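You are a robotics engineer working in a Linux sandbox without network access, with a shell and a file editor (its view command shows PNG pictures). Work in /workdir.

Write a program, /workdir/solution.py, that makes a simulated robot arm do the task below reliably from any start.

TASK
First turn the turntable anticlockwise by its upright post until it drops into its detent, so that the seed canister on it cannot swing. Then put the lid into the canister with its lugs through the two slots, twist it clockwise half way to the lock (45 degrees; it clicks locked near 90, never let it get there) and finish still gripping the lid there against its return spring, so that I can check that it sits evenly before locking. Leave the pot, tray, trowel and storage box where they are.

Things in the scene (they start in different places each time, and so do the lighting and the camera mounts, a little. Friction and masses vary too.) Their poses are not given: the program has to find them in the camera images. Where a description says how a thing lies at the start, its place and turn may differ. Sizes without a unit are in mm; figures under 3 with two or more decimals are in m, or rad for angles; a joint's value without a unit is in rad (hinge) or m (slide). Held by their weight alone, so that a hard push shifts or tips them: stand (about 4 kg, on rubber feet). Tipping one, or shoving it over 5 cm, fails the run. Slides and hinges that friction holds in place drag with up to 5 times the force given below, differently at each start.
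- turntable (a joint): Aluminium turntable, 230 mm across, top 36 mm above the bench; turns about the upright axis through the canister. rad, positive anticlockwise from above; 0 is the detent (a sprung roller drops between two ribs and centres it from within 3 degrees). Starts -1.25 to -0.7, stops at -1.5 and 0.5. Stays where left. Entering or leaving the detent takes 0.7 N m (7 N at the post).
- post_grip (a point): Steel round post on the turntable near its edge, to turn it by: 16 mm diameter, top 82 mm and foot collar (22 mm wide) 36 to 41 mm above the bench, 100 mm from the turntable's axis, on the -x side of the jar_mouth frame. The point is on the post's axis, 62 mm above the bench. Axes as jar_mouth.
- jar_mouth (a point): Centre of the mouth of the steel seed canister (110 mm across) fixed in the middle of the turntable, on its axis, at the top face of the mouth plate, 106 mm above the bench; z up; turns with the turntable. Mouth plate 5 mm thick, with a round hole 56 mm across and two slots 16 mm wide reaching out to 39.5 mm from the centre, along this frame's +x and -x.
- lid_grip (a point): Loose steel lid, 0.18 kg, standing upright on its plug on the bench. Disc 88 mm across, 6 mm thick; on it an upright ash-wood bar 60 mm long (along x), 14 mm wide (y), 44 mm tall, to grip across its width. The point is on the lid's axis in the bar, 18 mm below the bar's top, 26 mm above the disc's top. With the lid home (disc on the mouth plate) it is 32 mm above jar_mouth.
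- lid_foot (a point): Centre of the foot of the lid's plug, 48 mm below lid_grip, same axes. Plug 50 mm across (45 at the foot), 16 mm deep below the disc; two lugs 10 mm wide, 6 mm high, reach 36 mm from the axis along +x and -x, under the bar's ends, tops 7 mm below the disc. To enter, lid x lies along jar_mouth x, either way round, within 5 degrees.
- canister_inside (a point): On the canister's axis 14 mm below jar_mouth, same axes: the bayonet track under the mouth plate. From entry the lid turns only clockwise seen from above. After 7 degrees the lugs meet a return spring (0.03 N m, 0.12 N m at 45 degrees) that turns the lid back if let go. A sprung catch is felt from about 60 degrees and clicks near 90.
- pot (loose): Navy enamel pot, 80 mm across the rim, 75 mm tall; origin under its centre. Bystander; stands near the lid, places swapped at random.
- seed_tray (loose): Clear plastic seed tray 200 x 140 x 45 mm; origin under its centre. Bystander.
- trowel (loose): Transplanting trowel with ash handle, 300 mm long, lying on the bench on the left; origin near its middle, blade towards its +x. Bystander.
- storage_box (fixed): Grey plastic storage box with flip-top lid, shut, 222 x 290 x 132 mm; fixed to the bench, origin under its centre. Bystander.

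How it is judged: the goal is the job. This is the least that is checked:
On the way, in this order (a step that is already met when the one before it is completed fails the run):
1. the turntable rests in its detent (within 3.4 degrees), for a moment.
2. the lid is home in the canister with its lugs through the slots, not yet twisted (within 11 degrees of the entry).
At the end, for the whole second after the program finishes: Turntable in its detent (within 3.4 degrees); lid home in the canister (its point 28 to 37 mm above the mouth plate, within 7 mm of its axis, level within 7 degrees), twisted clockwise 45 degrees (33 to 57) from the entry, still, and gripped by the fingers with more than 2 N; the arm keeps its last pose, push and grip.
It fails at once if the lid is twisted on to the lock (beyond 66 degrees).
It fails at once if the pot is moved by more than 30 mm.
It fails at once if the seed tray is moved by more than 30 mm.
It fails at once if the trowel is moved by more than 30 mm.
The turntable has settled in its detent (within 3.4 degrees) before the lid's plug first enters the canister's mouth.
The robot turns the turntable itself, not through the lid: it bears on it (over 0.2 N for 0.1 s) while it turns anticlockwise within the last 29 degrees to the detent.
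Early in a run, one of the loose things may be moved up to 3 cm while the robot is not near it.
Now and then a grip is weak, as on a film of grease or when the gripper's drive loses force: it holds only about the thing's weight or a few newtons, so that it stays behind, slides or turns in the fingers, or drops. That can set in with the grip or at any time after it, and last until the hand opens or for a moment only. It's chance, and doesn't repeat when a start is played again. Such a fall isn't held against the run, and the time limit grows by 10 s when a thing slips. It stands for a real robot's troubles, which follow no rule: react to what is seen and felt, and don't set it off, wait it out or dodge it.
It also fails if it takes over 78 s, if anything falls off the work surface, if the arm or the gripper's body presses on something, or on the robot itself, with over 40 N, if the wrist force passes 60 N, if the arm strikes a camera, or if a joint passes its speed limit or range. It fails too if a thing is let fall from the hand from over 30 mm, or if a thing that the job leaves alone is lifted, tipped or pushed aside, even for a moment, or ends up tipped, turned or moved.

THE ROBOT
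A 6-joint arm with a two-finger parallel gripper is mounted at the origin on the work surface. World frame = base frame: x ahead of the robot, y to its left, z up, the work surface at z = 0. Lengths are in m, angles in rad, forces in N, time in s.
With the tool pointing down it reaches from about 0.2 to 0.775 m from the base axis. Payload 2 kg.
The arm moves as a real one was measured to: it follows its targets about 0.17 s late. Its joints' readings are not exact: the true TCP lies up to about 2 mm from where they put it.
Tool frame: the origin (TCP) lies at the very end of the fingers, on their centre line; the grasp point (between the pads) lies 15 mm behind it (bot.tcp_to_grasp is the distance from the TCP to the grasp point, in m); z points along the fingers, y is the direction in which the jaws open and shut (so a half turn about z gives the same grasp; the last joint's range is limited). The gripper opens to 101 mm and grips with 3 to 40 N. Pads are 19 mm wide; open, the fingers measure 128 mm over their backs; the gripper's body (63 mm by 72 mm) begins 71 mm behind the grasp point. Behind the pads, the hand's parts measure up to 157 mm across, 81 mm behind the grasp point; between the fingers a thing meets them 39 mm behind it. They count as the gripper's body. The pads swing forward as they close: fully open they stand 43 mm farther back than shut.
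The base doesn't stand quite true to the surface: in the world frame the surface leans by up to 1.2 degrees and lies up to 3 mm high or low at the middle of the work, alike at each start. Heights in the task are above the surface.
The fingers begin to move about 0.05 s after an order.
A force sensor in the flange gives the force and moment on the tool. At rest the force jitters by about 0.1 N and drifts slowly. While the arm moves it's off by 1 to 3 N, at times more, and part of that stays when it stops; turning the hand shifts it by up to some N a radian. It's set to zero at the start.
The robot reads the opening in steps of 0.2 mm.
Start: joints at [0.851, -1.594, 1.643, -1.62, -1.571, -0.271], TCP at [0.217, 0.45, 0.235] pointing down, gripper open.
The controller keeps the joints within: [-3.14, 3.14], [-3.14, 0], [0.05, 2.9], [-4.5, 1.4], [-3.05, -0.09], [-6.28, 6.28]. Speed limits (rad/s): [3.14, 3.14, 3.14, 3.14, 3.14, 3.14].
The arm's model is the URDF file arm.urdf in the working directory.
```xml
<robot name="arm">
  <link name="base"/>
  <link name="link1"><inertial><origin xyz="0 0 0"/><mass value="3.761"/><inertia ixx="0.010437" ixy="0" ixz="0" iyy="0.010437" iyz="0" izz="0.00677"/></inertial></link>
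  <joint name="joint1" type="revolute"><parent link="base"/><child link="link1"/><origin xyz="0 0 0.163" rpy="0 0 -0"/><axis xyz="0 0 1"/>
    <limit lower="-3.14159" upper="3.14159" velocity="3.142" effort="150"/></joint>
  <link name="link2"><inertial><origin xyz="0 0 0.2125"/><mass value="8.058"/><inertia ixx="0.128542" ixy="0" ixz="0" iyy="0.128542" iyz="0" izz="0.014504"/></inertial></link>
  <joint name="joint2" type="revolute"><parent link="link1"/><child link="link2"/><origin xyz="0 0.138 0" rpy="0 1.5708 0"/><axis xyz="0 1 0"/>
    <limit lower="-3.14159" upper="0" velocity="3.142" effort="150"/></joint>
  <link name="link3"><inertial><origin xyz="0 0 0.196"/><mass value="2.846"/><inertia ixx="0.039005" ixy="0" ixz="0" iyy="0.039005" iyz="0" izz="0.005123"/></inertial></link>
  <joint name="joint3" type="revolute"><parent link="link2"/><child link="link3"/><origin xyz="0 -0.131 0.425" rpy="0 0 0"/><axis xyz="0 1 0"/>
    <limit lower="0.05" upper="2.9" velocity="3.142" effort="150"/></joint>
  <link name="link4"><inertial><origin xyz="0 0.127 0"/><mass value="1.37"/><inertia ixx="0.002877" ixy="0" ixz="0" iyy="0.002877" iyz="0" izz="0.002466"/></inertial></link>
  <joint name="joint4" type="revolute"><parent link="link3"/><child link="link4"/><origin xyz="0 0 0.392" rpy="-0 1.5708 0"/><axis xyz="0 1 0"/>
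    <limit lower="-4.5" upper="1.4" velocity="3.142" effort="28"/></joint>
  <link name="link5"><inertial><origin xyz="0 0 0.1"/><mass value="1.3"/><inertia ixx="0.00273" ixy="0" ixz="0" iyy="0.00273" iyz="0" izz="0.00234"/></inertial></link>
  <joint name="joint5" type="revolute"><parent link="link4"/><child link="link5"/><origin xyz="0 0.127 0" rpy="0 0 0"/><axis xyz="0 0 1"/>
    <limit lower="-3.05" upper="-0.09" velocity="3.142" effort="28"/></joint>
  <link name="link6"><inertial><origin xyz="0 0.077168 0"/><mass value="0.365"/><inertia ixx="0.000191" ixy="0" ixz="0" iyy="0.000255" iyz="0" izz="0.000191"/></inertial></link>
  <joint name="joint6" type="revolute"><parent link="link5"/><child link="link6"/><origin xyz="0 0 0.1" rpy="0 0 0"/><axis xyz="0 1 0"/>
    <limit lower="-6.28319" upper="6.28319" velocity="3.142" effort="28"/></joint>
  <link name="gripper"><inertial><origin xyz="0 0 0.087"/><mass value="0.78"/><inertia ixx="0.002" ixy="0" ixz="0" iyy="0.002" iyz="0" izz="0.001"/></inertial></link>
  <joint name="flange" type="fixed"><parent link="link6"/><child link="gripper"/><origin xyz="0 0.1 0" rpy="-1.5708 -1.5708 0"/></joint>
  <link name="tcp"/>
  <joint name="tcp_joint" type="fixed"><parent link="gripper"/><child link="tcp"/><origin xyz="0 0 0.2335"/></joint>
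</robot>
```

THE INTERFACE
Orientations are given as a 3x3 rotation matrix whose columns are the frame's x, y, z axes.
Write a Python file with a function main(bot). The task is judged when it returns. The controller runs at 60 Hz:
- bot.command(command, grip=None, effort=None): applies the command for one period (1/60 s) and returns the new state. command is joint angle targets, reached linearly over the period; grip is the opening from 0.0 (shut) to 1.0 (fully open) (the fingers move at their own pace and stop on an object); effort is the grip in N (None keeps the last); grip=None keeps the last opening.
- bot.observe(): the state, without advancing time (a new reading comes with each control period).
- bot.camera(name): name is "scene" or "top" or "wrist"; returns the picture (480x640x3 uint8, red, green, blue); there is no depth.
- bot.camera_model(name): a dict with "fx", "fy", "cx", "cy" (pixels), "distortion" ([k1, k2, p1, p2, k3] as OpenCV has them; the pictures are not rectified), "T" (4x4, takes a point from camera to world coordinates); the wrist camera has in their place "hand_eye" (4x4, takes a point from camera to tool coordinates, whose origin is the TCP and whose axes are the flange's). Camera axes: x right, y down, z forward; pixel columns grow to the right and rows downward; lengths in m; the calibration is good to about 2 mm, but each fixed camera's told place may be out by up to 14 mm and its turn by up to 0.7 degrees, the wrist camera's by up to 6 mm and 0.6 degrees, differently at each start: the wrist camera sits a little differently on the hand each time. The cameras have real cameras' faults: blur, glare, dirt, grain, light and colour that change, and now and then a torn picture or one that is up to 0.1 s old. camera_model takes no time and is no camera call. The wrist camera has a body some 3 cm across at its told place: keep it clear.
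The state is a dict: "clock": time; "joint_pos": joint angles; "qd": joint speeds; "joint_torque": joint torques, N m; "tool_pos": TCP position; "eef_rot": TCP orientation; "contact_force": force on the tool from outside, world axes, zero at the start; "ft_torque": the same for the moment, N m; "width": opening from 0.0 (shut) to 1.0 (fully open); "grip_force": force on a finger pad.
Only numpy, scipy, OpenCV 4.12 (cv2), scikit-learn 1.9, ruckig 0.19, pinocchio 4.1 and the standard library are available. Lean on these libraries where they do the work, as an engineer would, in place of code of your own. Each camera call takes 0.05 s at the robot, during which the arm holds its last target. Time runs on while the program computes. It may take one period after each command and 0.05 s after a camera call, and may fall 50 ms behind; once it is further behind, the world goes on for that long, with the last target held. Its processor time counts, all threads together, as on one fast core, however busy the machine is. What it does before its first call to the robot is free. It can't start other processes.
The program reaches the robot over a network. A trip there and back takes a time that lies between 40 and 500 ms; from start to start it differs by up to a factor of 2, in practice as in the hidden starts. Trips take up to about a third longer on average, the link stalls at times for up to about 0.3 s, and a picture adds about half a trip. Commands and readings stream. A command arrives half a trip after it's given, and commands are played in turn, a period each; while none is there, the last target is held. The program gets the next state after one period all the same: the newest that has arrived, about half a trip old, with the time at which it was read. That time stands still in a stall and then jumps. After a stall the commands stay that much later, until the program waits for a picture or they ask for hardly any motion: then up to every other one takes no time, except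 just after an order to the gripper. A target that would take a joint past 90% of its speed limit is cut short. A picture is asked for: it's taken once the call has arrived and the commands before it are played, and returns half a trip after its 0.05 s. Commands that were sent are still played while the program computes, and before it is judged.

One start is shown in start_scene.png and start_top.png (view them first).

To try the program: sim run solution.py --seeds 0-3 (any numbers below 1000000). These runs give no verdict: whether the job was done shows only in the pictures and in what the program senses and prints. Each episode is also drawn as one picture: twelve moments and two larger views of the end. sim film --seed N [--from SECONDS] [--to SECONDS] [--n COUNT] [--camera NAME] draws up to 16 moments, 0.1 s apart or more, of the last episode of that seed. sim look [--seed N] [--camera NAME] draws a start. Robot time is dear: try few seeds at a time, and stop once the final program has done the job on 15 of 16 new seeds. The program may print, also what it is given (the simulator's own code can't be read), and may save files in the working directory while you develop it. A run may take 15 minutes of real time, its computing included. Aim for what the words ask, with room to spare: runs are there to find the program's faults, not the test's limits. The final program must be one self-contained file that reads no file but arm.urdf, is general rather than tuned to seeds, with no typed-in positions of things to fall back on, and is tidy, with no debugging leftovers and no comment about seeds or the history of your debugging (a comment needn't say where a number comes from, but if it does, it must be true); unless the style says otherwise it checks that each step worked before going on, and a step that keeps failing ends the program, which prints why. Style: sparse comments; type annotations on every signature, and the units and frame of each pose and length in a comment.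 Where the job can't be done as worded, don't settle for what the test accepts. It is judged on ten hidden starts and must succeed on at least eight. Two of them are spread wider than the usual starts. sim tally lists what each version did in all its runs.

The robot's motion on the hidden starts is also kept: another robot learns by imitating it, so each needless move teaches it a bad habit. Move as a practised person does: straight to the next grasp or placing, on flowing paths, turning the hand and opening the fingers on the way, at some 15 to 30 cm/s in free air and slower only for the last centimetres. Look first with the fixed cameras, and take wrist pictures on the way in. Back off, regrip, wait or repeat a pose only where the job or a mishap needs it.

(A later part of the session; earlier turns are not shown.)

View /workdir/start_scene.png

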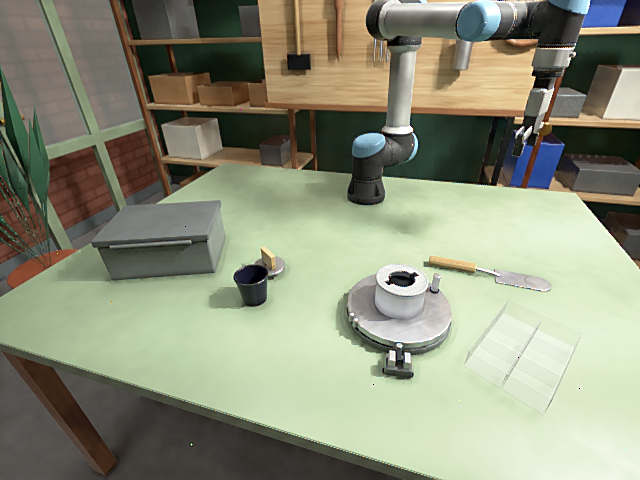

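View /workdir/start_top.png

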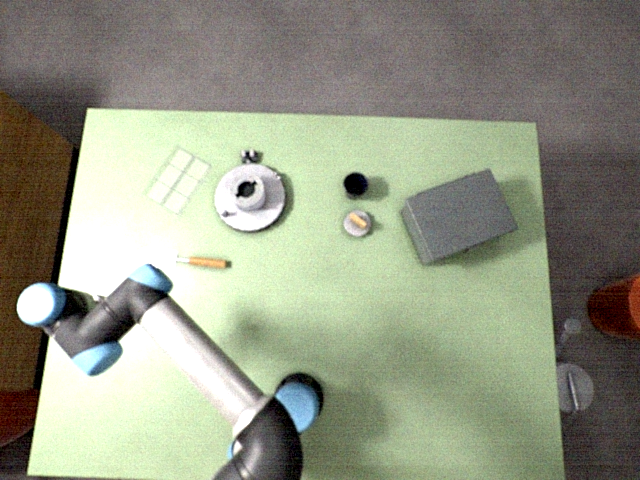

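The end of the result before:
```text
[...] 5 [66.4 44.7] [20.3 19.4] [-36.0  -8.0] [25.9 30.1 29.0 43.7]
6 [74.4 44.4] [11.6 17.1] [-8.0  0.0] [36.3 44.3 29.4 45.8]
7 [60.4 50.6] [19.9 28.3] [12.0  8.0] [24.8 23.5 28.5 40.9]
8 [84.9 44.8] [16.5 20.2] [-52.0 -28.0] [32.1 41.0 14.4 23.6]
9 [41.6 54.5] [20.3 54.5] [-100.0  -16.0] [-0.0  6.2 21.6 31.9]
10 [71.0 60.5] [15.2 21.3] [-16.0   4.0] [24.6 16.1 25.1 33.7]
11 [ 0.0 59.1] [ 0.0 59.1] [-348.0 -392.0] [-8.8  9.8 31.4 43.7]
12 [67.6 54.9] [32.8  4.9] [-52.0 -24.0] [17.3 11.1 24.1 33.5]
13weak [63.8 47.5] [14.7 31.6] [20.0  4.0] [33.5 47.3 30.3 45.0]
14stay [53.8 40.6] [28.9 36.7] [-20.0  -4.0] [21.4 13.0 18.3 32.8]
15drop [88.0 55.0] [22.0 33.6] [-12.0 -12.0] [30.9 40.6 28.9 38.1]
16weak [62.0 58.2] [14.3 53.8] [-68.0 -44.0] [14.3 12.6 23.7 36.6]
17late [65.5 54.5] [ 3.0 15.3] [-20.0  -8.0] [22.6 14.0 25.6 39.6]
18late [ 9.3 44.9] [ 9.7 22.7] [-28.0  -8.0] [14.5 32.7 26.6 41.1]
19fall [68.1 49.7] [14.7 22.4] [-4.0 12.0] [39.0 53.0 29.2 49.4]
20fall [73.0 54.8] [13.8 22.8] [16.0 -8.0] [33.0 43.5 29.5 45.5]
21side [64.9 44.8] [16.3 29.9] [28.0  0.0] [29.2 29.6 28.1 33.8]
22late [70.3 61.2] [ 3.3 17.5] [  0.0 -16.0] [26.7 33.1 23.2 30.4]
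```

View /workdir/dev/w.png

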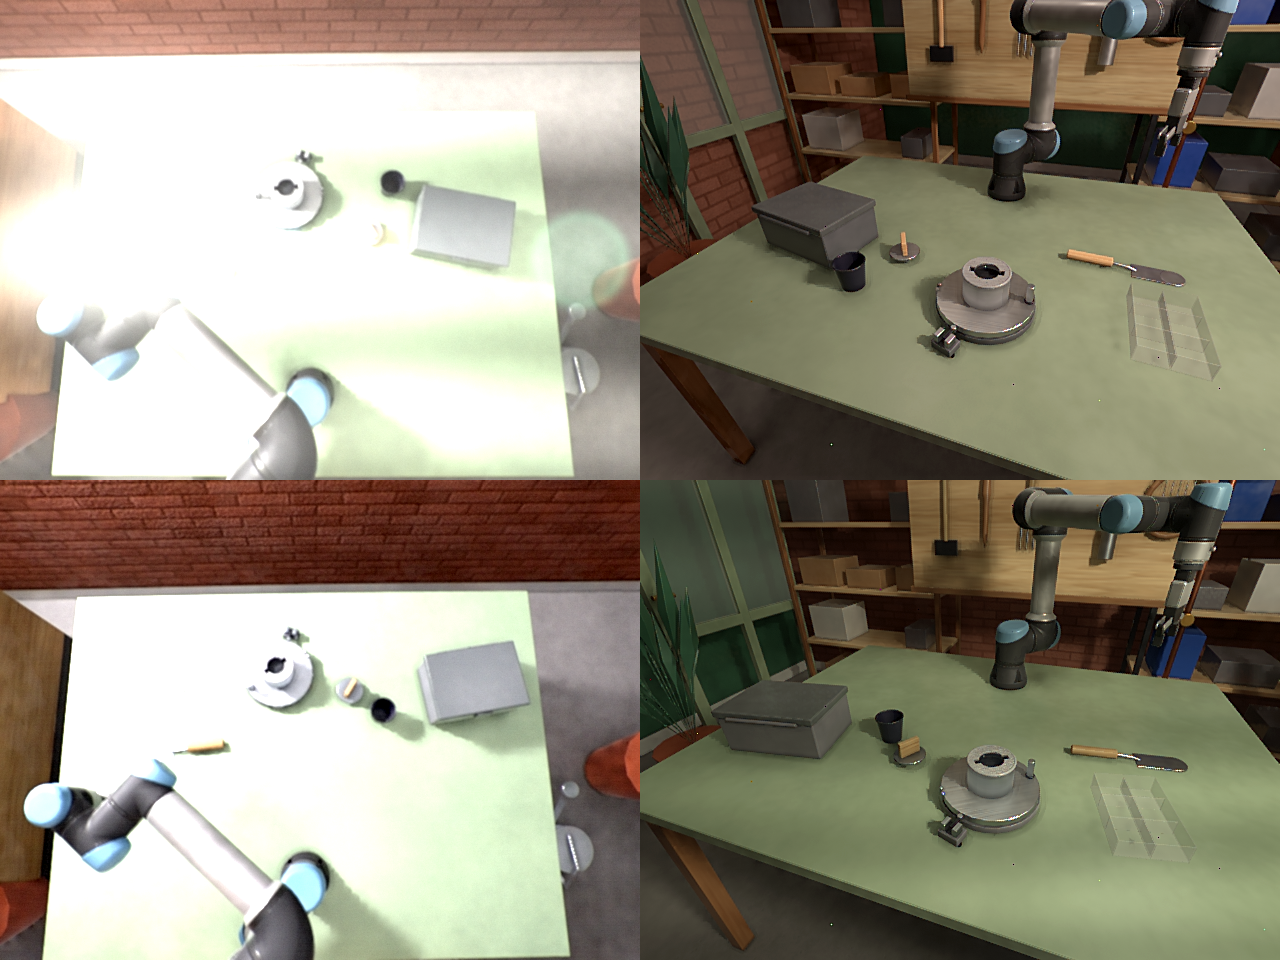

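```bash
cd /workdir; python3 - <<'E'
import sys;sys.path.insert(0,'dev')
from ed import Ed
e=Ed()
e.cut("    red, green, blue = np.moveaxis","\n\n\ndef peak",'''    """0 to 1 for each colour: how warm it is beside the warmest ones, which glare may have paled."""
    red, green, blue = np.moveaxis(np.log((colours + 10) / (bench_colour + 10)), -1, 0)
    not_white = 2 * np.log((colours[..., 0] + 10) / (colours[..., 2] + 10))
    warmth = np.minimum.reduce([red - green, red - blue, not_white])
    warmest = np.clip(np.percentile(warmth, 99.8), 0.06, 0.28)
    return np.clip(2 * warmth / warmest - 0.7, 0, 1)


def lid_score(view: View, grid: Array, bench_colour: Array) -> Array:
    """Score of a disc with wood above it, for a lid standing at each grid point."""
    span = int(0.028 / (grid[0, 1, 0] - grid[0, 0, 0])) | 1
    wood = np.minimum(*(woodness(view.colours(grid + (FOOT_DEPTH + rise) * UP), bench_colour)
                        for rise in (-0.008, 0.014)))
    return (np.minimum(4 * cv2.blur(wood, (span, span)), 1)
            * ring_score(view, grid, DISC_RADIUS, FOOT_DEPTH - DISC_DEPTH))''')
e.rep('''    yaw = heading(bar_pose(top, feet[0] + FOOT_DEPTH * UP, colours[0]))
    return upright(blend(feet, scores) + FOOT_DEPTH * UP, yaw), float(scores.mean())''','''    best = np.argmax(CAMERA_TRUST * scores ** 2)
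    yaw = heading(bar_pose((top, scene)[best], feet[best] + FOOT_DEPTH * UP, colours[best]))
    return upright(blend(feet, scores) + FOOT_DEPTH * UP, yaw), float(scores.max())''')
e.rep("(3, 1) * scores","CAMERA_TRUST * scores")
e.rep("points; the steeper view counts for more.","points, weighted by their scores.")
e.rep("TRIES = 3","CAMERA_TRUST = np.array([3.0, 1.0])  # top, scene: the steeper view places things better\nTRIES = 3")
e.rep('''        centred, _ = fit_edges(view, upright(axis + MOUTH_HEIGHT * UP, yaw), ROUND''','''        guess = upright(axis + MOUTH_HEIGHT * UP, yaw)
        centred, _ = fit_edges(view, guess, ROUND''')
e.rep("# A shift along the line of sight hardly shows, so a lid is taken to hang true unless it clearly doesn't.","# A shift along the line of sight hardly shows, so the freer fit must be clearly better.")
e.rep('''            return raised(self.at_post(yaw), -0.0004 - 0.0003 * abs(yaw - start))  # or the stand may skid''','''            # Any upward pull on the post lets the stand skid on its feet.
            return raised(self.at_post(yaw), -0.0004 - 0.0003 * abs(yaw - start))''')
e.rep("Find the loose lid from above, where it was last known or else where the fixed cameras see it.","Find the loose lid where it was last known, or else where the fixed cameras see it.")
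e.rep("def nearest(angle: float, to: float, period: float = 2 * np.pi) -> float:\n",'def nearest(angle: float, to: float, period: float = 2 * np.pi) -> float:\n    """The angle plus whichever number of periods brings it closest to another, rad."""\n')
e.rep("(0.16, -0.6), (0.9, 0.56), 0.004)","(0.16, -0.6), (0.9, 0.56), 0.004)  # m; the bench within reach")
e.rep("np.radians(45), np.radians(3)","np.radians(45), np.radians(3)  # rad")
e.save()
E
python3 dev/t3.py | cut -d'[' -f1-4; cat > dev/t4.py <<'E'
from off import *
rng=np.random.default_rng(0)
F={'none':lambda a:a,'veil':lambda a:a*.5+130,'over':lambda a:a*(245/np.median(a[:250,:,1])),'dark':lambda a:a*(45/np.median(a[:250,:,1]))+rng.normal(0,4,a.shape),'blur':lambda a:cv2.GaussianBlur(a,(0,0),1.6),'grain':lambda a:a+rng.normal(0,12,a.shape)}
R={n:[] for n in F}
for k,mi in(('0',4),('7',4),('10',4),('12',4),('18late',4),('22late',4),('19fall',6),('20fall',6)):
    for n,f in F.items():
        b=Fake(k);b.W=[(a,np.clip(f(im.astype(np.float32)),0,255).astype(np.uint8),s) for a,im,s in b.W]
        c=Cameras(b,Arm(b))
        try:c.calibrate()
        except StepFailed: print(k,n,'hand failed');continue
        V=c.fixed();J=rough_jar(*V)[0];l=rough_lid(*V)[0]
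        v=c.without_hand(view(b,c,1));T,m1=fit_jar(v,J[:3,3],heading(J)-.6);d,m2=fit_detent(v,T,heading(J))
        P,m3=fit_post(c.without_hand(view(b,c,2)),T);L,m4=fit_loose_lid(c.without_hand(view(b,c,3)),l[:3,3],c.bench_colour)
        b.i=mi;v,H,m5=c.held_lid(.015*UP);M,m6=fit_jar(v,P[:3,3],d)
        X=[T,P,L,H,M]
        if n=='none':X0=X;d0=d
        R[n].append([m1,m2,m3,m4,m5,m6]+[np.linalg.norm(a[:3,3]-q[:3,3])*1e3 for a,q in zip(X,X0)]+list(np.degrees(np.abs([d-d0,nearest(heading(L)-heading(X0[2]),0,np.pi),heading(M)-heading(X0[4])]))))
for n,r in R.items(): r=np.array(r);print(n,'min match',r[:,:6].min(0)*100,'max mm',r[:,6:11].max(0),'deg',r[:,11:].max(0))
E
python3 dev/t4.py
```

```text
0 [79.9 39.7] [16.7 15.2] [12.0  8.0] 
1 [59.5 58.2] [19.1 11.4] [-28.0   8.0] 
2 [39.2 48.1] [9.1 7.6] [ 12.0 -12.0] 
3 [66.1 56.6] [19.4  4.1] [-44.0 -32.0] 
4 [68.1 37.6] [17.4 12.2] [-28.0  12.0] 
5 [66.4 44.7] [20.3  9.1] [-36.0  -8.0] 
6 [74.4 44.4] [11.6  8.2] [-8.0  0.0] 
7 [60.4 50.6] [22.7 23.4] [12.0  8.0] 
8 [84.9 45.9] [18.3  1.0] [-24.0 -12.0] 
9 [47.1 54.5] [77.0  7.3] [  4.0 -12.0] 
10 [71.0 60.5] [15.2 10.0] [-16.0   4.0] 
11 [ 3.1 59.1] [4.1 5.4] [-20.0  -4.0] 
12 [67.6 54.9] [32.8  0.9] [-52.0 -24.0] 
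13weak [63.8 47.5] [14.7  4.0] [20.0  4.0] 
14stay [56.5 40.6] [47.5 15.2] [-20.0  -8.0] 
15drop [88.0 55.0] [22.0  7.5] [-12.0 -12.0] 
16weak [62.0 58.2] [14.3 53.8] [-68.0 -44.0] 
17late [65.5 54.5] [ 4.1 11.9] [-20.0  -8.0] 
18late [59.4 44.9] [23.1  3.9] [-12.0  -8.0] 
19fall [68.1 49.7] [14.7 12.6] [-4.0 12.0] 
20fall [73.0 54.8] [14.4 20.1] [16.0 -8.0] 
21side [64.9 44.8] [16.3 13.0] [28.0  0.0] 
22late [70.3 61.2] [15.5 17.5] [  0.0 -16.0] 
none min match [75.2 51.7 68.6 80.0 63.3 76.5] max mm [0.0 0.0 0.0 0.0 0.0] deg [0.0 0.0 0.0]
veil min match [75.6 16.1 67.1 72.5 56.7 57.3] max mm [0.1 0.1 0.2 0.7 0.1] deg [0.2 0.2 0.1]
over min match [74.0 53.9 62.9 75.0 64.4 61.0] max mm [1.1 0.9 1.5 2.2 1.0] deg [0.3 3.5 0.7]
dark min match [73.6 45.6 71.4 75.0 57.8 55.1] max mm [0.5 0.3 1.2 0.7 0.3] deg [0.2 2.5 0.2]
blur min match [71.1 42.4 61.4 70.0 57.8 66.5] max mm [0.7 0.5 0.8 3.2 0.5] deg [0.2 1.6 0.2]
grain min match [74.8 49.9 71.4 76.2 66.7 78.4] max mm [0.3 0.3 0.7 0.6 0.3] deg [0.2 2.4 0.2]
```

```bash
cd /workdir; python3 - <<'E'
import sys;sys.path.insert(0,'dev')
from ed import Ed
e=Ed()
e.cut("def fit_detent","\n\n\ndef fit_standing",'''def fit_detent(view: View, jar: Array, rough: float) -> tuple[float, float]:
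    """The heading that jar_mouth will have in the detent, and the factor by which it stands out."""
    yaws = rough + np.arange(-0.36, 0.36, 0.003)
    frames = np.array([jar @ upright((0, 0, 0), yaw - heading(jar)) for yaw in yaws])
    score = np.max([contrast(view, frames @ pose((out, 0, 0)), DETENT_EDGES, 1.5).mean((1, 2))
                    for out in (-0.002, -0.001, 0, 0.001, 0.002)], axis=0)
    score = uniform_filter1d(score, 5)
    best = yaws[np.argmax(score)]
    return float(best), float(score.max() / max(score[np.abs(yaws - best) > 0.05].max(), 0.02))''')
e.rep("strength > 0.28","strength > 1.5")
e.save()
from off import *
o=[]
for k in '0 7 10 12 13weak 14stay 15drop 16weak 17late 18late 19fall 20fall 21side 22late 1L 5L 9L'.split():
    b,c=load(k);J=rough_jar(*c.fixed())[0];v=c.without_hand(view(b,c,1));T,_=fit_jar(v,J[:3,3],heading(J)-.6)
    o.append([fit_detent(v,T,heading(J)+a)[1] for a in(0,.8,1.5,-.6)])
print(np.array(o).T)
b,c=load('9');v=c.fixed()[0];q=np.median(v.colours(WORK_AREA[::4,::4]),axis=(0,1));M=lid_score(v,WORK_AREA,q);p=peak(WORK_AREA,M);print(p*1e3,q,v.colours(p[None,None]+.05*UP),rough_lid(*c.fixed())[0][:3,3]*1e3)
E
python3 dev/t4.py | cut -c1-50
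```

```text
[[3.6 4.7 4.8 3.0 2.3 2.6 2.4 2.5 3.1 2.2 2.9 3.8 2.6 2.9 2.9 2.2 1.9]
 [2.0 2.0 1.6 2.0 1.1 1.1 1.5 1.8 1.4 1.1 1.2 1.2 1.1 1.2 1.1 1.4 1.1]
 [1.0 1.0 1.3 1.1 1.0 1.3 1.1 1.2 1.1 0.8 1.2 1.3 1.0 1.0 1.4 1.3 1.1]
 [2.2 1.1 1.0 2.3 1.4 1.7 1.1 1.1 1.1 1.2 1.7 1.3 1.5 1.0 0.0 0.1 0.0]]
[ 496.0 -212.0    0.0] [255.0 255.0 249.4] [[[25.3 25.7 29.3]]] [ 594.8 -208.3   48.0]
none min match [ 75.2 222.4  68.6  80.0  63.3  76.
veil min match [ 75.6 244.7  67.1  72.5  56.7  57.
over min match [ 74.0 204.1  62.9  75.0  64.4  61.
dark min match [ 73.6 226.7  71.4  75.0  57.8  55.
blur min match [ 71.1 221.7  61.4  70.0  57.8  66.
grain min match [ 74.8 198.4  71.4  76.2  66.7  78
```

```bash
cd /workdir; python3 - <<'E'
import sys;sys.path.insert(0,'dev')
from ed import Ed
e=Ed()
e.rep("and the factor by which it stands out","and the contrast that shows it")
e.cut("    best = yaws[np.argmax(score)]","\n\n\ndef fit_standing","    return float(yaws[np.argmax(score)]), float(score.max())")
e.rep("strength > 1.5","strength > 0.24")
e.rep("        self.image = cv2.GaussianBlur(picture.astype(np.float32), (0, 0), 0.8)\n","        image = cv2.GaussianBlur(picture.astype(np.float32), (0, 0), 0.8)\n        self.image = np.maximum(image - np.percentile(image[::6, ::6], 0.5), 0)  # less any veil of glare\n")
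e.rep("    warmth = np.minimum.reduce([red - green, red - blue, not_white])","    not_black = red + 1.3\n    warmth = np.minimum.reduce([red - green, red - blue, not_white, not_black])")
e.save()
from off import *
o=[]
for k in '0 7 10 12 13weak 14stay 15drop 16weak 17late 18late 19fall 20fall 21side 22late 1L 5L 9L'.split():
    b,c=load(k);J=rough_jar(*c.fixed())[0];v=c.without_hand(view(b,c,1));T,_=fit_jar(v,J[:3,3],heading(J)-.6)
    o.append([100*fit_detent(v,T,heading(J)+a)[1] for a in(0,.8,1.5,-.6)]+[np.degrees(fit_detent(v,T,heading(J))[0]-heading(J))])
print(np.array(o).T)
E
python3 dev/t3.py | cut -d'[' -f1-4; python3 dev/t4.py
```

```text
[[85.8 62.3 66.9 68.3 66.5 63.9 69.3 53.4 79.2 55.4 78.8 67.7 66.1 79.7 64.0 53.9 59.4]
 [ 5.1  4.3  4.3  7.6  6.1  5.3  7.4  6.1  5.4  6.0  5.2  4.3  4.7  9.6  2.2  7.7  6.5]
 [ 5.3  4.2  4.1  2.4  3.5  2.9  3.5  2.6  6.3  1.9  6.4  4.1  5.8  6.8  7.0  3.1  3.9]
 [ 7.2  6.5  5.4  9.1  3.0 10.6  8.9 10.7  6.1 10.2  3.5  6.5  9.1  3.8  0.1  0.3  0.0]
 [ 5.0  4.5  5.5  6.9  7.4  4.1  7.4  9.3  5.3  6.0  5.8  6.7  4.5  5.8  1.0  7.4  8.4]]
0 [80.0 39.7] [16.8 17.8] [12.0  8.0] 
1 [59.6 58.4] [19.1 11.6] [-28.0   8.0] 
2 [39.2 48.1] [9.1 7.6] [ 12.0 -12.0] 
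3 [66.1 56.6] [15.9  4.1] [-44.0 -32.0] 
4 [68.1 39.0] [17.4 13.7] [-28.0  12.0] 
5 [66.6 44.8] [20.4  9.0] [-36.0  -8.0] 
6 [74.4 44.7] [11.6 11.6] [-8.0  0.0] 
7 [60.4 50.7] [22.8 23.5] [12.0  8.0] 
8 [84.9 45.9] [18.3  0.8] [-24.0 -12.0] 
9 [53.9 54.5] [8.1 7.2] [  4.0 -16.0] 
10 [71.0 60.7] [15.2 10.0] [-16.0   4.0] 
11 [11.5 59.1] [1.8 5.5] [-28.0 -16.0] 
12 [67.6 55.4] [32.8  1.2] [-52.0 -24.0] 
13weak [63.8 47.5] [14.7  4.0] [20.0  4.0] 
14stay [56.8 40.6] [21.3 13.3] [-20.0  -8.0] 
15drop [88.0 55.2] [22.0  8.1] [-12.0 -12.0] 
16weak [62.0 58.9] [14.3 54.9] [-68.0 -44.0] 
17late [65.5 54.5] [ 4.1 11.9] [-20.0  -8.0] 
18late [62.8 45.0] [16.0  3.9] [-12.0  -8.0] 
19fall [68.1 49.7] [14.7 12.6] [-4.0 12.0] 
20fall [73.0 54.8] [14.4 20.1] [16.0 -8.0] 
21side [64.9 45.2] [16.3 13.9] [28.0  0.0] 
22late [70.5 61.4] [15.1 17.5] [  0.0 -16.0] 
none min match [75.6 55.4 67.1 77.5 62.2 76.8] max mm [0.0 0.0 0.0 0.0 0.0] deg [0.0 0.0 0.0]
veil min match [75.6 51.7 68.6 71.2 58.9 56.8] max mm [0.1 0.1 0.2 0.7 0.1] deg [0.0 0.8 0.0]
over min match [73.6 56.9 65.7 75.0 62.2 60.4] max mm [1.1 0.9 1.5 2.2 1.0] deg [0.3 4.2 0.7]
dark min match [73.6 49.0 68.6 78.8 58.9 55.7] max mm [0.5 0.4 1.0 0.7 0.2] deg [0.2 2.4 0.1]
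blur min match [69.1 47.8 58.6 70.0 58.9 64.8] max mm [0.7 0.4 0.7 3.2 0.5] deg [0.2 2.3 0.2]
grain min match [73.6 53.2 71.4 78.8 66.7 79.5] max mm [0.3 0.3 0.6 0.6 0.3] deg [0.2 2.4 0.2]
```

```bash
cd /workdir; sim run solution.py --seeds 100 | tee dev/final.log | grep -v printed; grep -q Done dev/final.log && sim run solution.py --seeds 101-107 | tee -a dev/final.log | grep -vE "printed|drawn"
cat > dev/ends.py <<'E'
import re,cv2,numpy as np,sys
F=re.findall(r'seed (\d+) drawn, picture: (\S+)',open(sys.argv[1]).read())[-8:];L=[]
for s,f in F:
    im=cv2.imread(f)[675:];im=cv2.resize(im,None,fx=.8,fy=.8);cv2.putText(im,s,(10,50),0,.9,(0,255,255),2);L.append(im)
while len(L)%2:L.append(L[0]*0)
cv2.imwrite('dev/v.png',np.vstack([np.hstack(L[i:i+2]) for i in range(0,len(L),2)]))
E
python3 dev/ends.py dev/final.log
```

View /workdir/dev/v.png

```text
seed 100: ran (20.36 s, 0.18 s of it while the program computed)
  peaks (forces smoothed over 0.04 s; joint_speed as a share of its limit): {'wrist_N': 10.88, 'joint_speed': 0.39}
    The turntable stands at -40.7 degrees.
    The lid is pressed down with 7.8 N, -0.4 mm from home.
    Done: holding the lid twisted 45.0 degrees with a grip of 26 N.
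seed 100 drawn, picture: /workdir/pics/film_61_100.png
1 run
seed 101: ran (26.67 s, 0.21 s of it while the program computed)
  peaks (forces smoothed over 0.04 s; joint_speed as a share of its limit): {'wrist_N': 17.84, 'joint_speed': 0.34}
    The turntable stands at -62.3 degrees.
    Fetching the lid again: the lid slipped from the fingers.
    Fetching the lid again: the lid slipped from the fingers.
    The lid is pressed down with 17.9 N, +0.4 mm from home.
    Done: holding the lid twisted 45.0 degrees with a grip of 26 N.
seed 102: ran (22.7 s, 0.22 s of it while the program computed)
  peaks (forces smoothed over 0.04 s; joint_speed as a share of its limit): {'wrist_N': 12.65, 'joint_speed': 0.54}
    The turntable stands at -49.8 degrees.
    Fetching the lid again: the lid slipped from the fingers.
    The lid is pressed down with 5.1 N, -0.6 mm from home.
    Done: holding the lid twisted 45.0 degrees with a grip of 31 N.
seed 103: ran (21.29 s, 0.56 s of it while the program computed)
  peaks (forces smoothed over 0.04 s; joint_speed as a share of its limit): {'wrist_N': 17.22, 'joint_speed': 0.44}
    The turntable stands at -45.1 degrees.
    The lid is pressed down with 4.7 N, -0.7 mm from home.
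    Done: holding the lid twisted 45.0 degrees with a grip of 27 N.
seed 104: ran (20.77 s, 0.2 s of it while the program computed)
  peaks (forces smoothed over 0.04 s; joint_speed as a share of its limit): {'wrist_N': 14.54, 'joint_speed': 0.33}
    The turntable stands at -60.1 degrees.
    The lid is pressed down with 9.3 N, -0.4 mm from home.
    Done: holding the lid twisted 45.0 degrees with a grip of 26 N.
seed 105: ran (20.41 s, 0.24 s of it while the program computed)
  peaks (forces smoothed over 0.04 s; joint_speed as a share of its limit): {'wrist_N': 13.21, 'joint_speed': 0.32}
    The turntable stands at -59.2 degrees.
    The lid is pressed down with 5.6 N, -0.5 mm from home.
    Done: holding the lid twisted 45.0 degrees with a grip of 31 N.
seed 106: ran (20.24 s, 0.17 s of it while the program computed)
  peaks (forces smoothed over 0.04 s; joint_speed as a share of its limit): {'wrist_N': 11.0, 'joint_speed': 0.42}
    The turntable stands at -41.7 degrees.
    The lid is pressed down with 11.1 N, +0.1 mm from home.
    Done: holding the lid twisted 45.0 degrees with a grip of 26 N.
seed 107: ran (20.09 s, 0.26 s of it while the program computed)
  peaks (forces smoothed over 0.04 s; joint_speed as a share of its limit): {'wrist_N': 24.54, 'joint_speed': 0.36}
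    The turntable stands at -55.9 degrees.
    The lid is pressed down with 6.7 N, -0.6 mm from home.
    Done: holding the lid twisted 45.0 degrees with a grip of 30 N.
7 run
```

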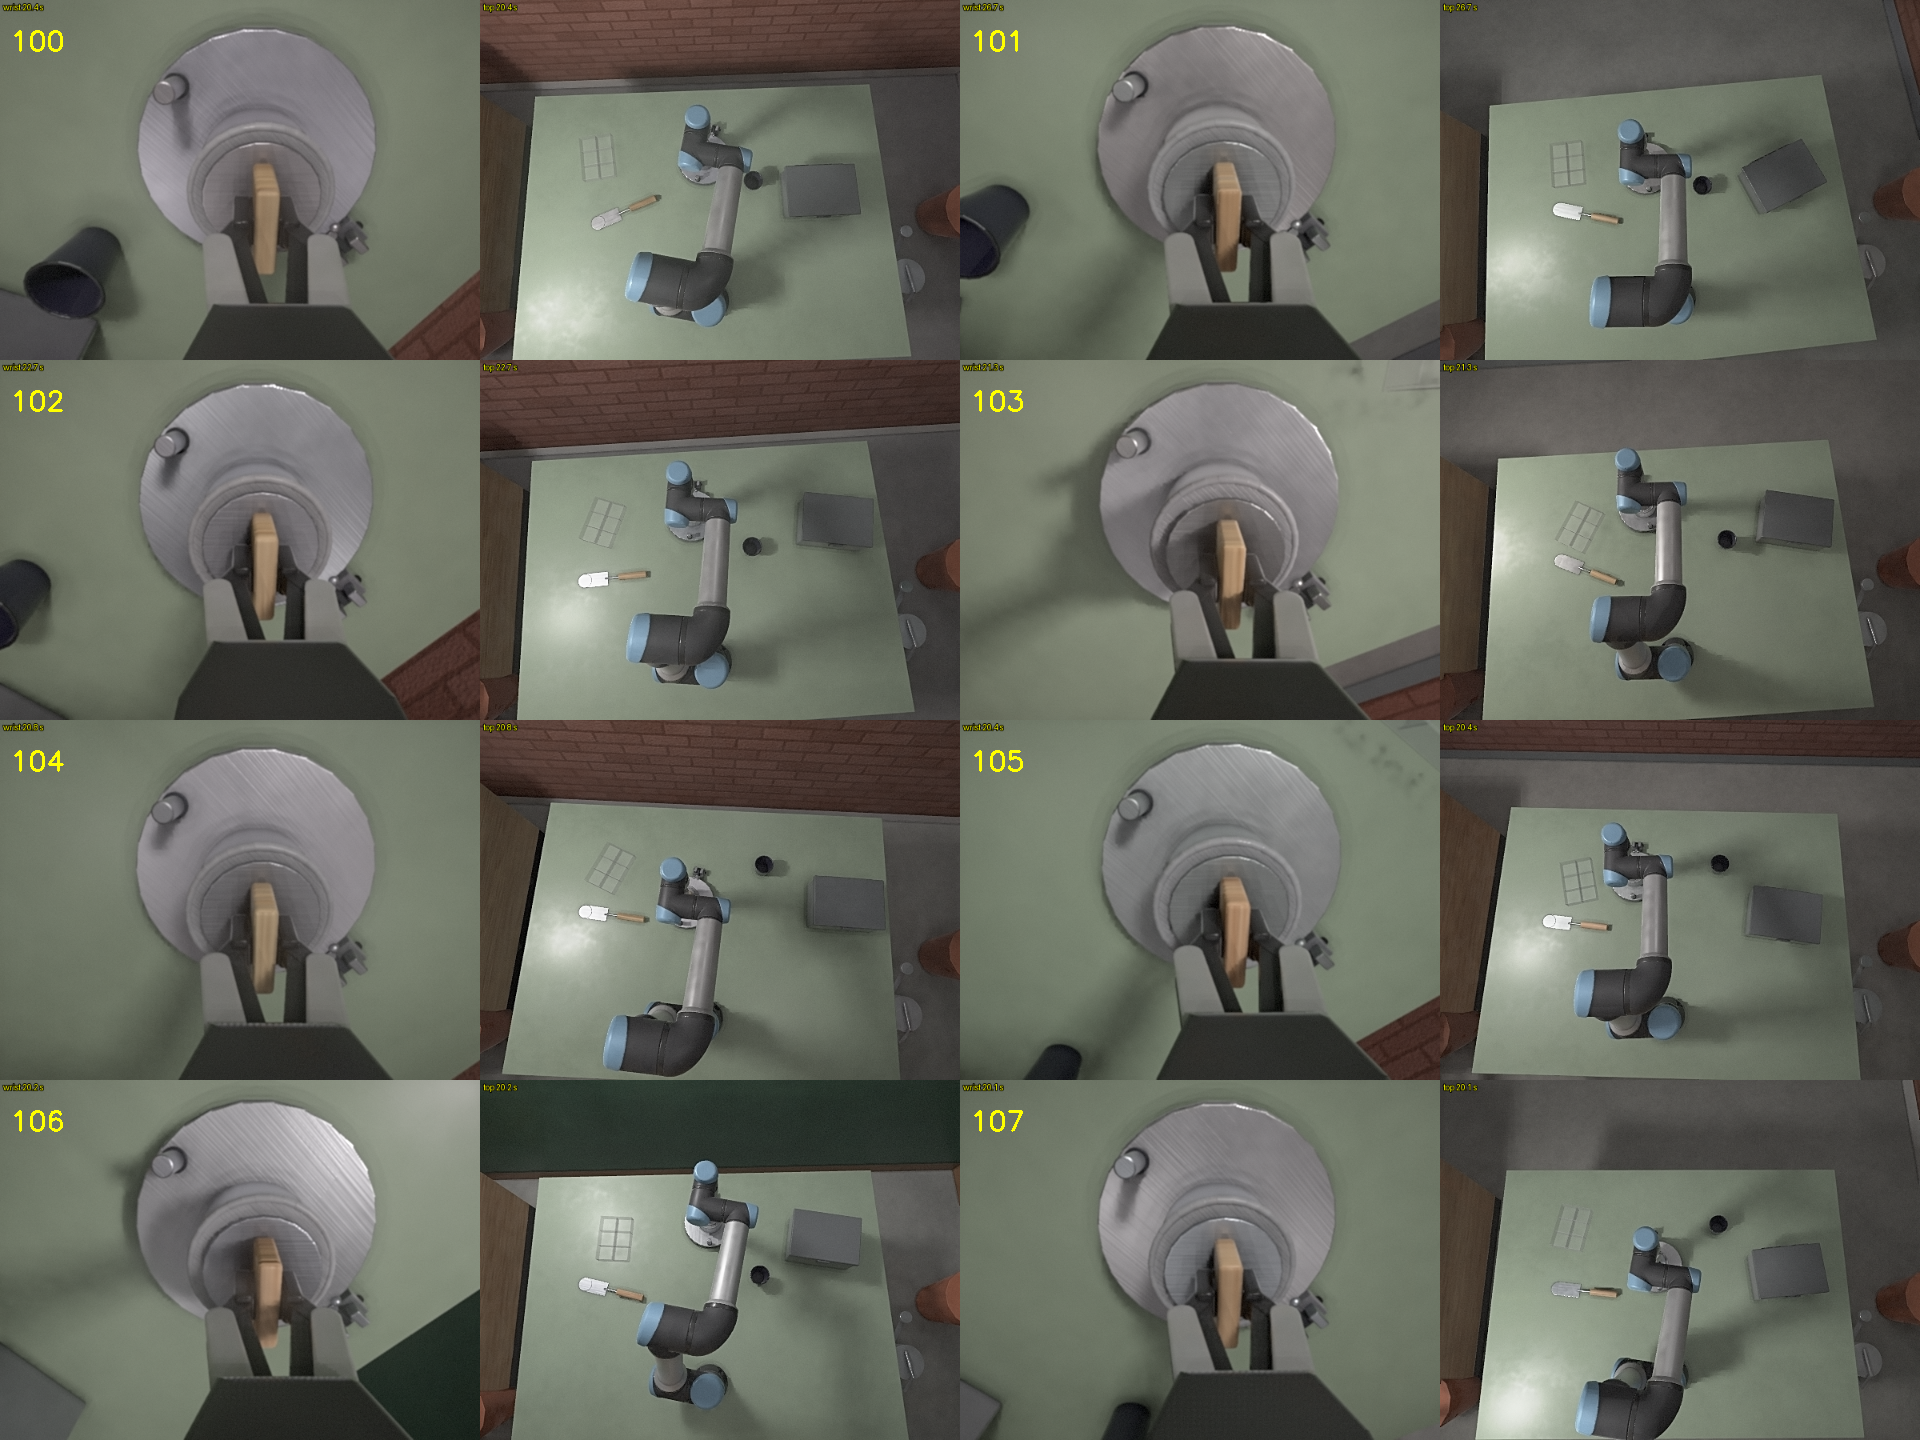

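```bash
cd /workdir; cp $(sim film --seed 101 --from 11.5 --to 19 --n 16 --camera wrist | cut -d' ' -f2) dev/a.png; cp $(sim film --seed 102 --from 11.3 --to 14.1 --n 8 --camera wrist | cut -d' ' -f2) dev/b.png; sim tally | tail -3
```

View /workdir/dev/a.png

View /workdir/dev/b.png

```text
version 20, dev/recorded.py: 1 runs, on seeds 20; peak wrist force 18 N, highest fall 15 mm, largest shift of a thing to be left alone 0 mm
version 21, dev/recorded.py: 1 runs, on seeds 22; peak wrist force 33 N, highest fall 16 mm, largest shift of a thing to be left alone 0 mm
version 22, solution.py as it stands: 8 runs, on seeds 100-107; peak wrist force 24 N, highest fall 0 mm, largest shift of a thing to be left alone 0 mm
```

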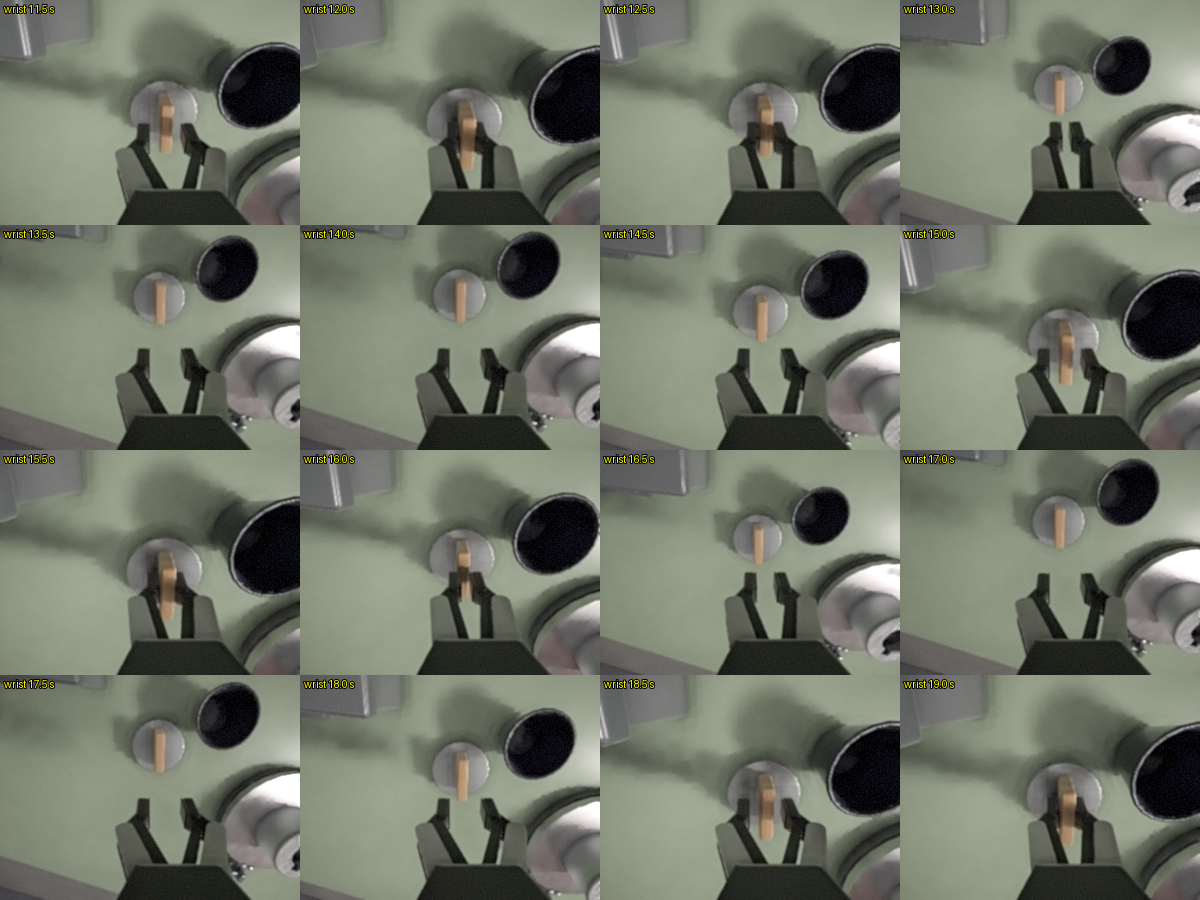

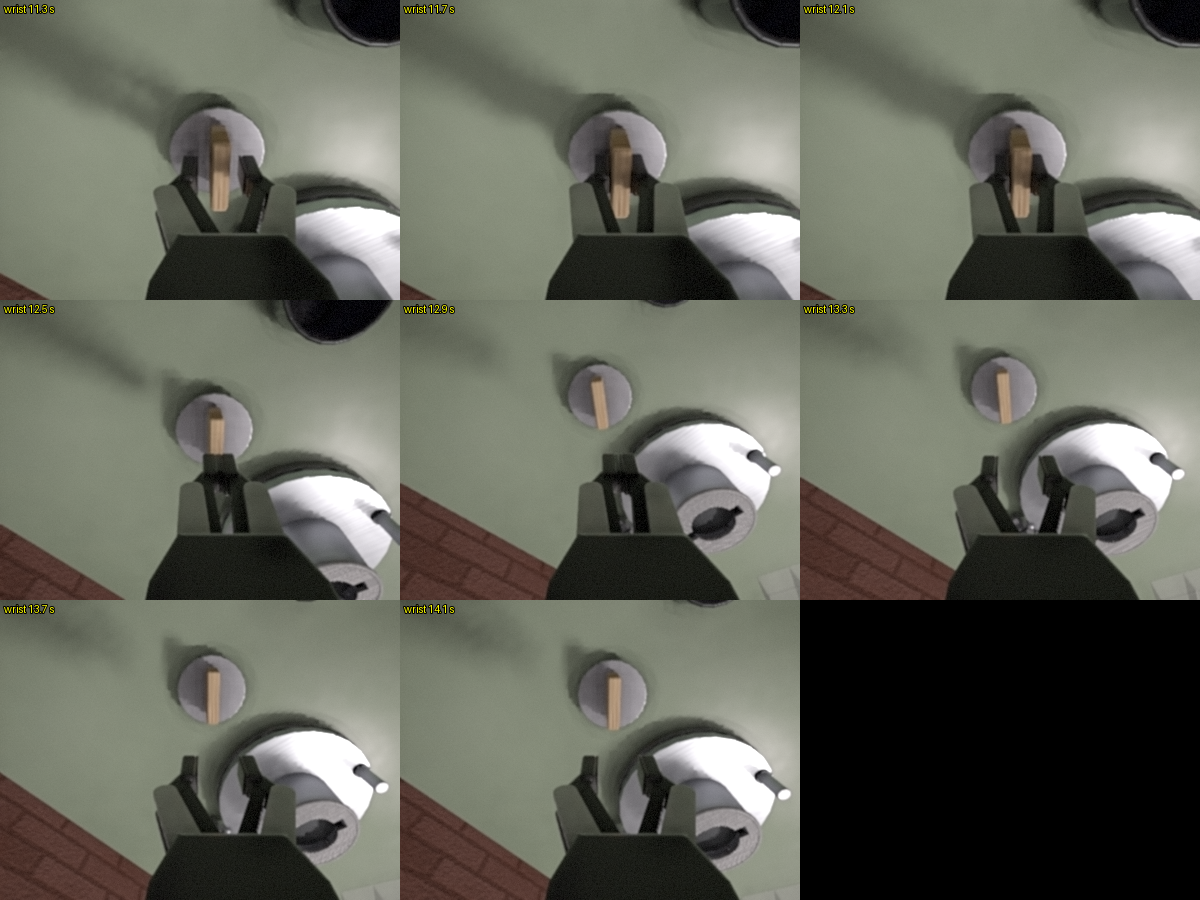

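```bash
cd /workdir; sim run solution.py --seeds 108-115 | tee -a dev/final.log | grep -vE "printed|drawn"; python3 dev/ends.py dev/final.log; sim tally | tail -1
```

View /workdir/dev/v.png

```text
seed 108: ran (23.62 s, 0.17 s of it while the program computed)
  peaks (forces smoothed over 0.04 s; joint_speed as a share of its limit): {'wrist_N': 13.94, 'joint_speed': 0.33}
    The turntable stands at -64.2 degrees.
    Fetching the lid again: the lid slipped from the fingers.
    The lid is pressed down with 6.3 N, -0.6 mm from home.
    Done: holding the lid twisted 45.0 degrees with a grip of 26 N.
seed 109: ran (20.83 s, 0.18 s of it while the program computed)
  peaks (forces smoothed over 0.04 s; joint_speed as a share of its limit): {'wrist_N': 16.22, 'joint_speed': 0.32}
    The turntable stands at -53.1 degrees.
    The lid is pressed down with 10.0 N, -0.3 mm from home.
    Done: holding the lid twisted 45.0 degrees with a grip of 26 N.
seed 110: ran (21.16 s, 0.19 s of it while the program computed)
  peaks (forces smoothed over 0.04 s; joint_speed as a share of its limit): {'wrist_N': 12.11, 'joint_speed': 0.32}
    The turntable stands at -64.3 degrees.
    The lid is pressed down with 12.3 N, -0.1 mm from home.
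    Done: holding the lid twisted 45.0 degrees with a grip of 26 N.
seed 111: ran (20.15 s, 0.19 s of it while the program computed)
  peaks (forces smoothed over 0.04 s; joint_speed as a share of its limit): {'wrist_N': 13.84, 'joint_speed': 0.4}
    The turntable stands at -47.9 degrees.
    The lid is pressed down with 12.1 N, +0.2 mm from home.
    Done: holding the lid twisted 45.0 degrees with a grip of 26 N.
seed 112: ran (20.78 s, 0.18 s of it while the program computed)
  peaks (forces smoothed over 0.04 s; joint_speed as a share of its limit): {'wrist_N': 19.8, 'joint_speed': 0.39}
    The turntable stands at -69.5 degrees.
    The lid is pressed down with 19.9 N, +0.9 mm from home.
    Done: holding the lid twisted 45.0 degrees with a grip of 26 N.
seed 113: ran (19.96 s, 0.19 s of it while the program computed)
  peaks (forces smoothed over 0.04 s; joint_speed as a share of its limit): {'wrist_N': 10.86, 'joint_speed': 0.32}
    The turntable stands at -57.3 degrees.
    The lid is pressed down with 9.0 N, -0.0 mm from home.
    Done: holding the lid twisted 45.0 degrees with a grip of 26 N.
seed 114: ran (21.09 s, 0.2 s of it while the program computed)
  peaks (forces smoothed over 0.04 s; joint_speed as a share of its limit): {'wrist_N': 19.47, 'joint_speed': 0.33}
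    The turntable stands at -52.8 degrees.
    The lid is pressed down with 20.2 N, +1.1 mm from home.
    Done: holding the lid twisted 45.0 degrees with a grip of 26 N.
seed 115: ran (20.93 s, 0.32 s of it while the program computed)
  peaks (forces smoothed over 0.04 s; joint_speed as a share of its limit): {'wrist_N': 21.06, 'joint_speed': 0.58}
    The turntable stands at -73.4 degrees.
    The lid is pressed down with 21.0 N, +0.8 mm from home.
    Done: holding the lid twisted 45.0 degrees with a grip of 25 N.
8 run
version 22, solution.py as it stands: 16 runs, on seeds 100-115; peak wrist force 24 N, highest fall 0 mm, largest shift of a thing to be left alone 0 mm
```

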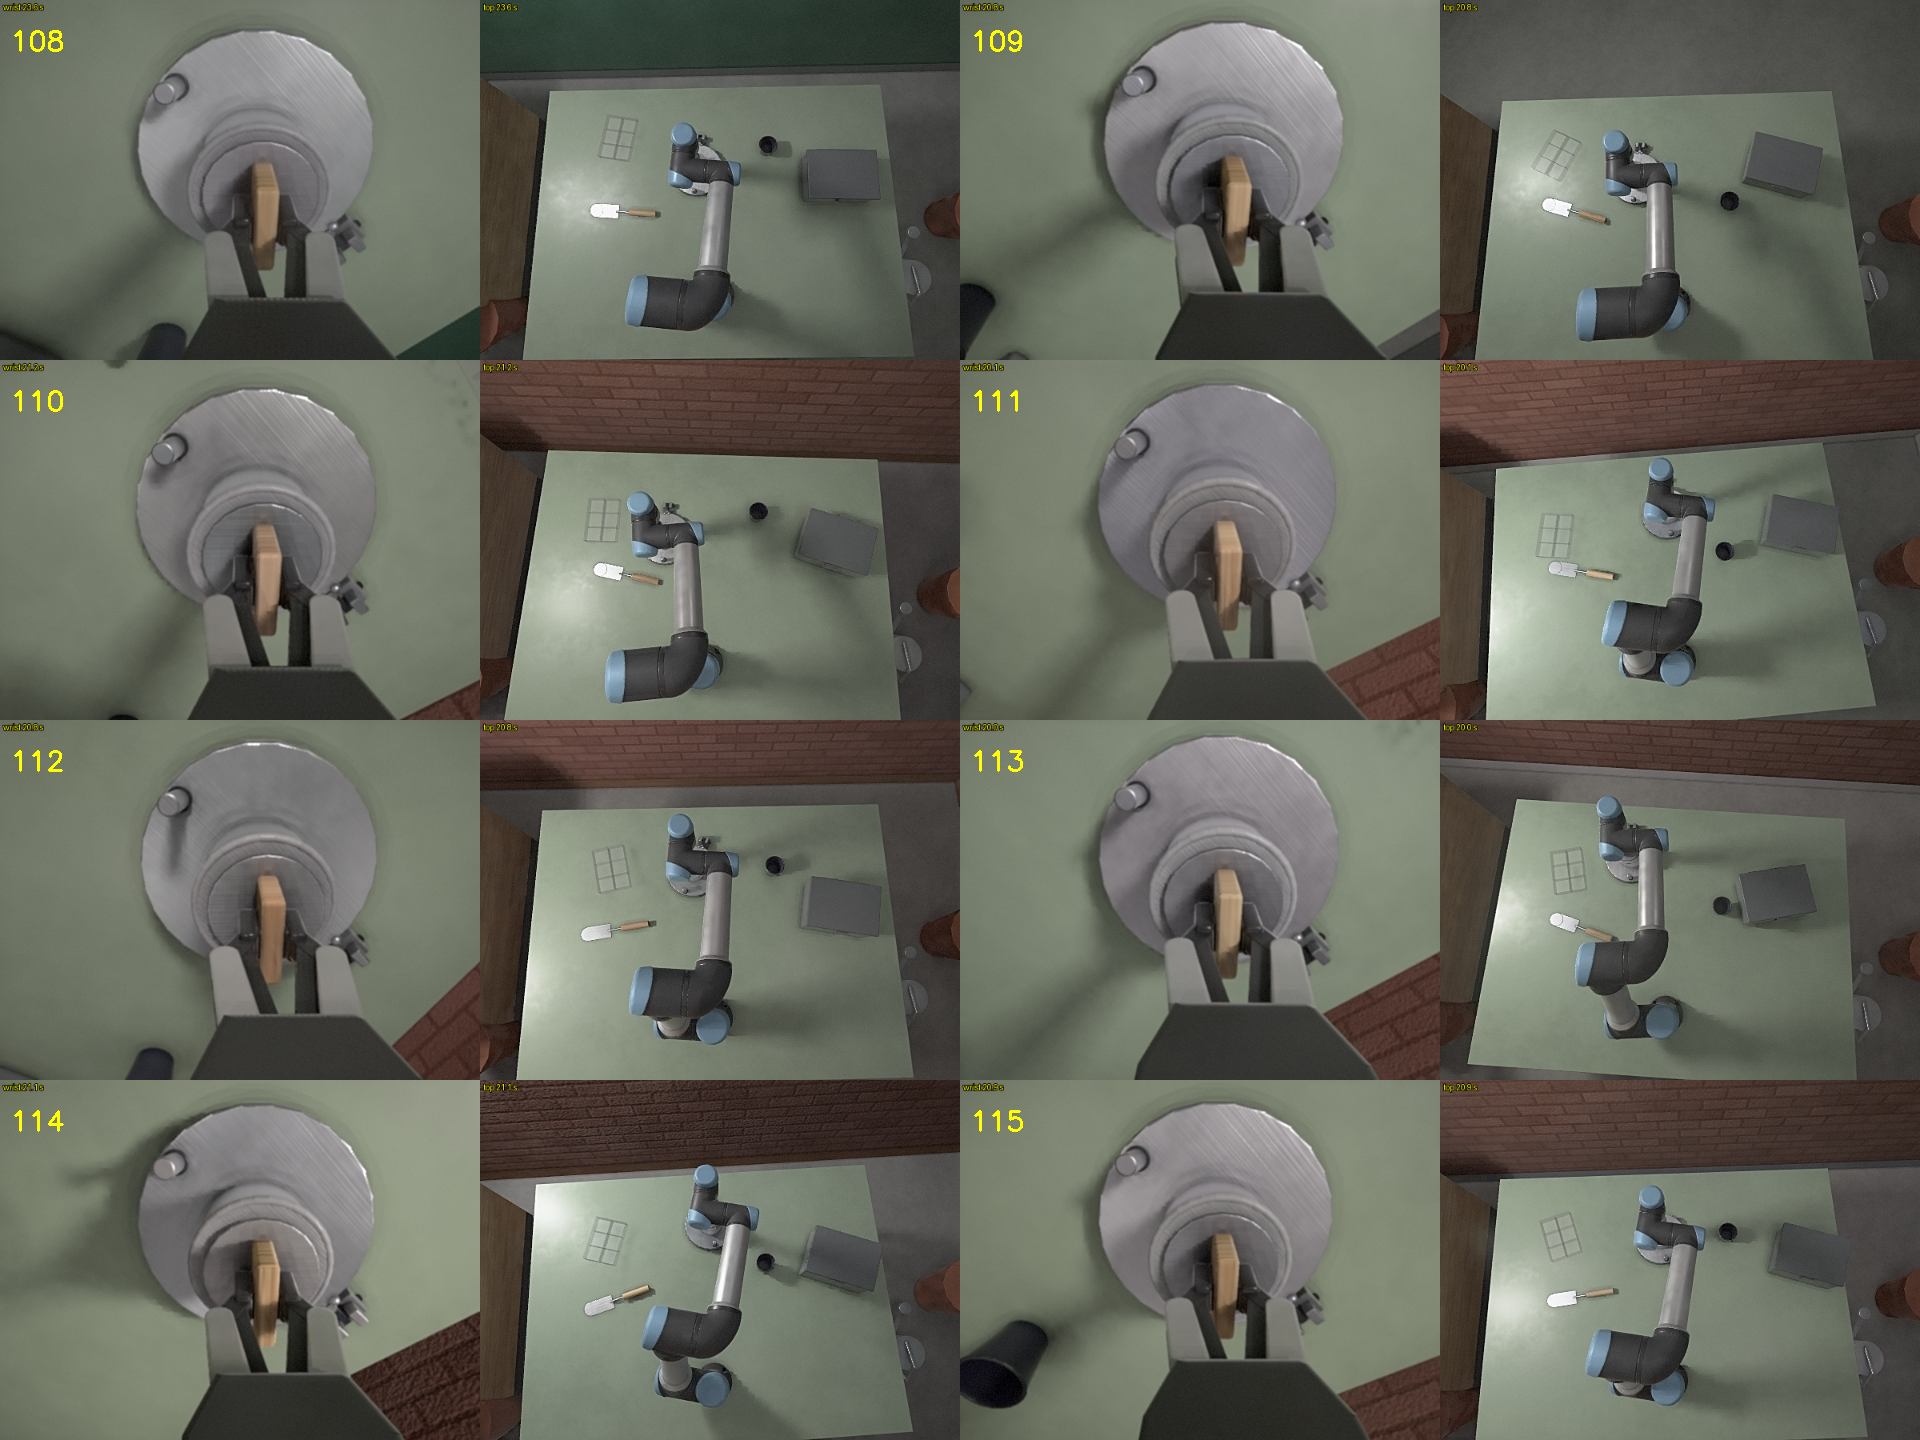

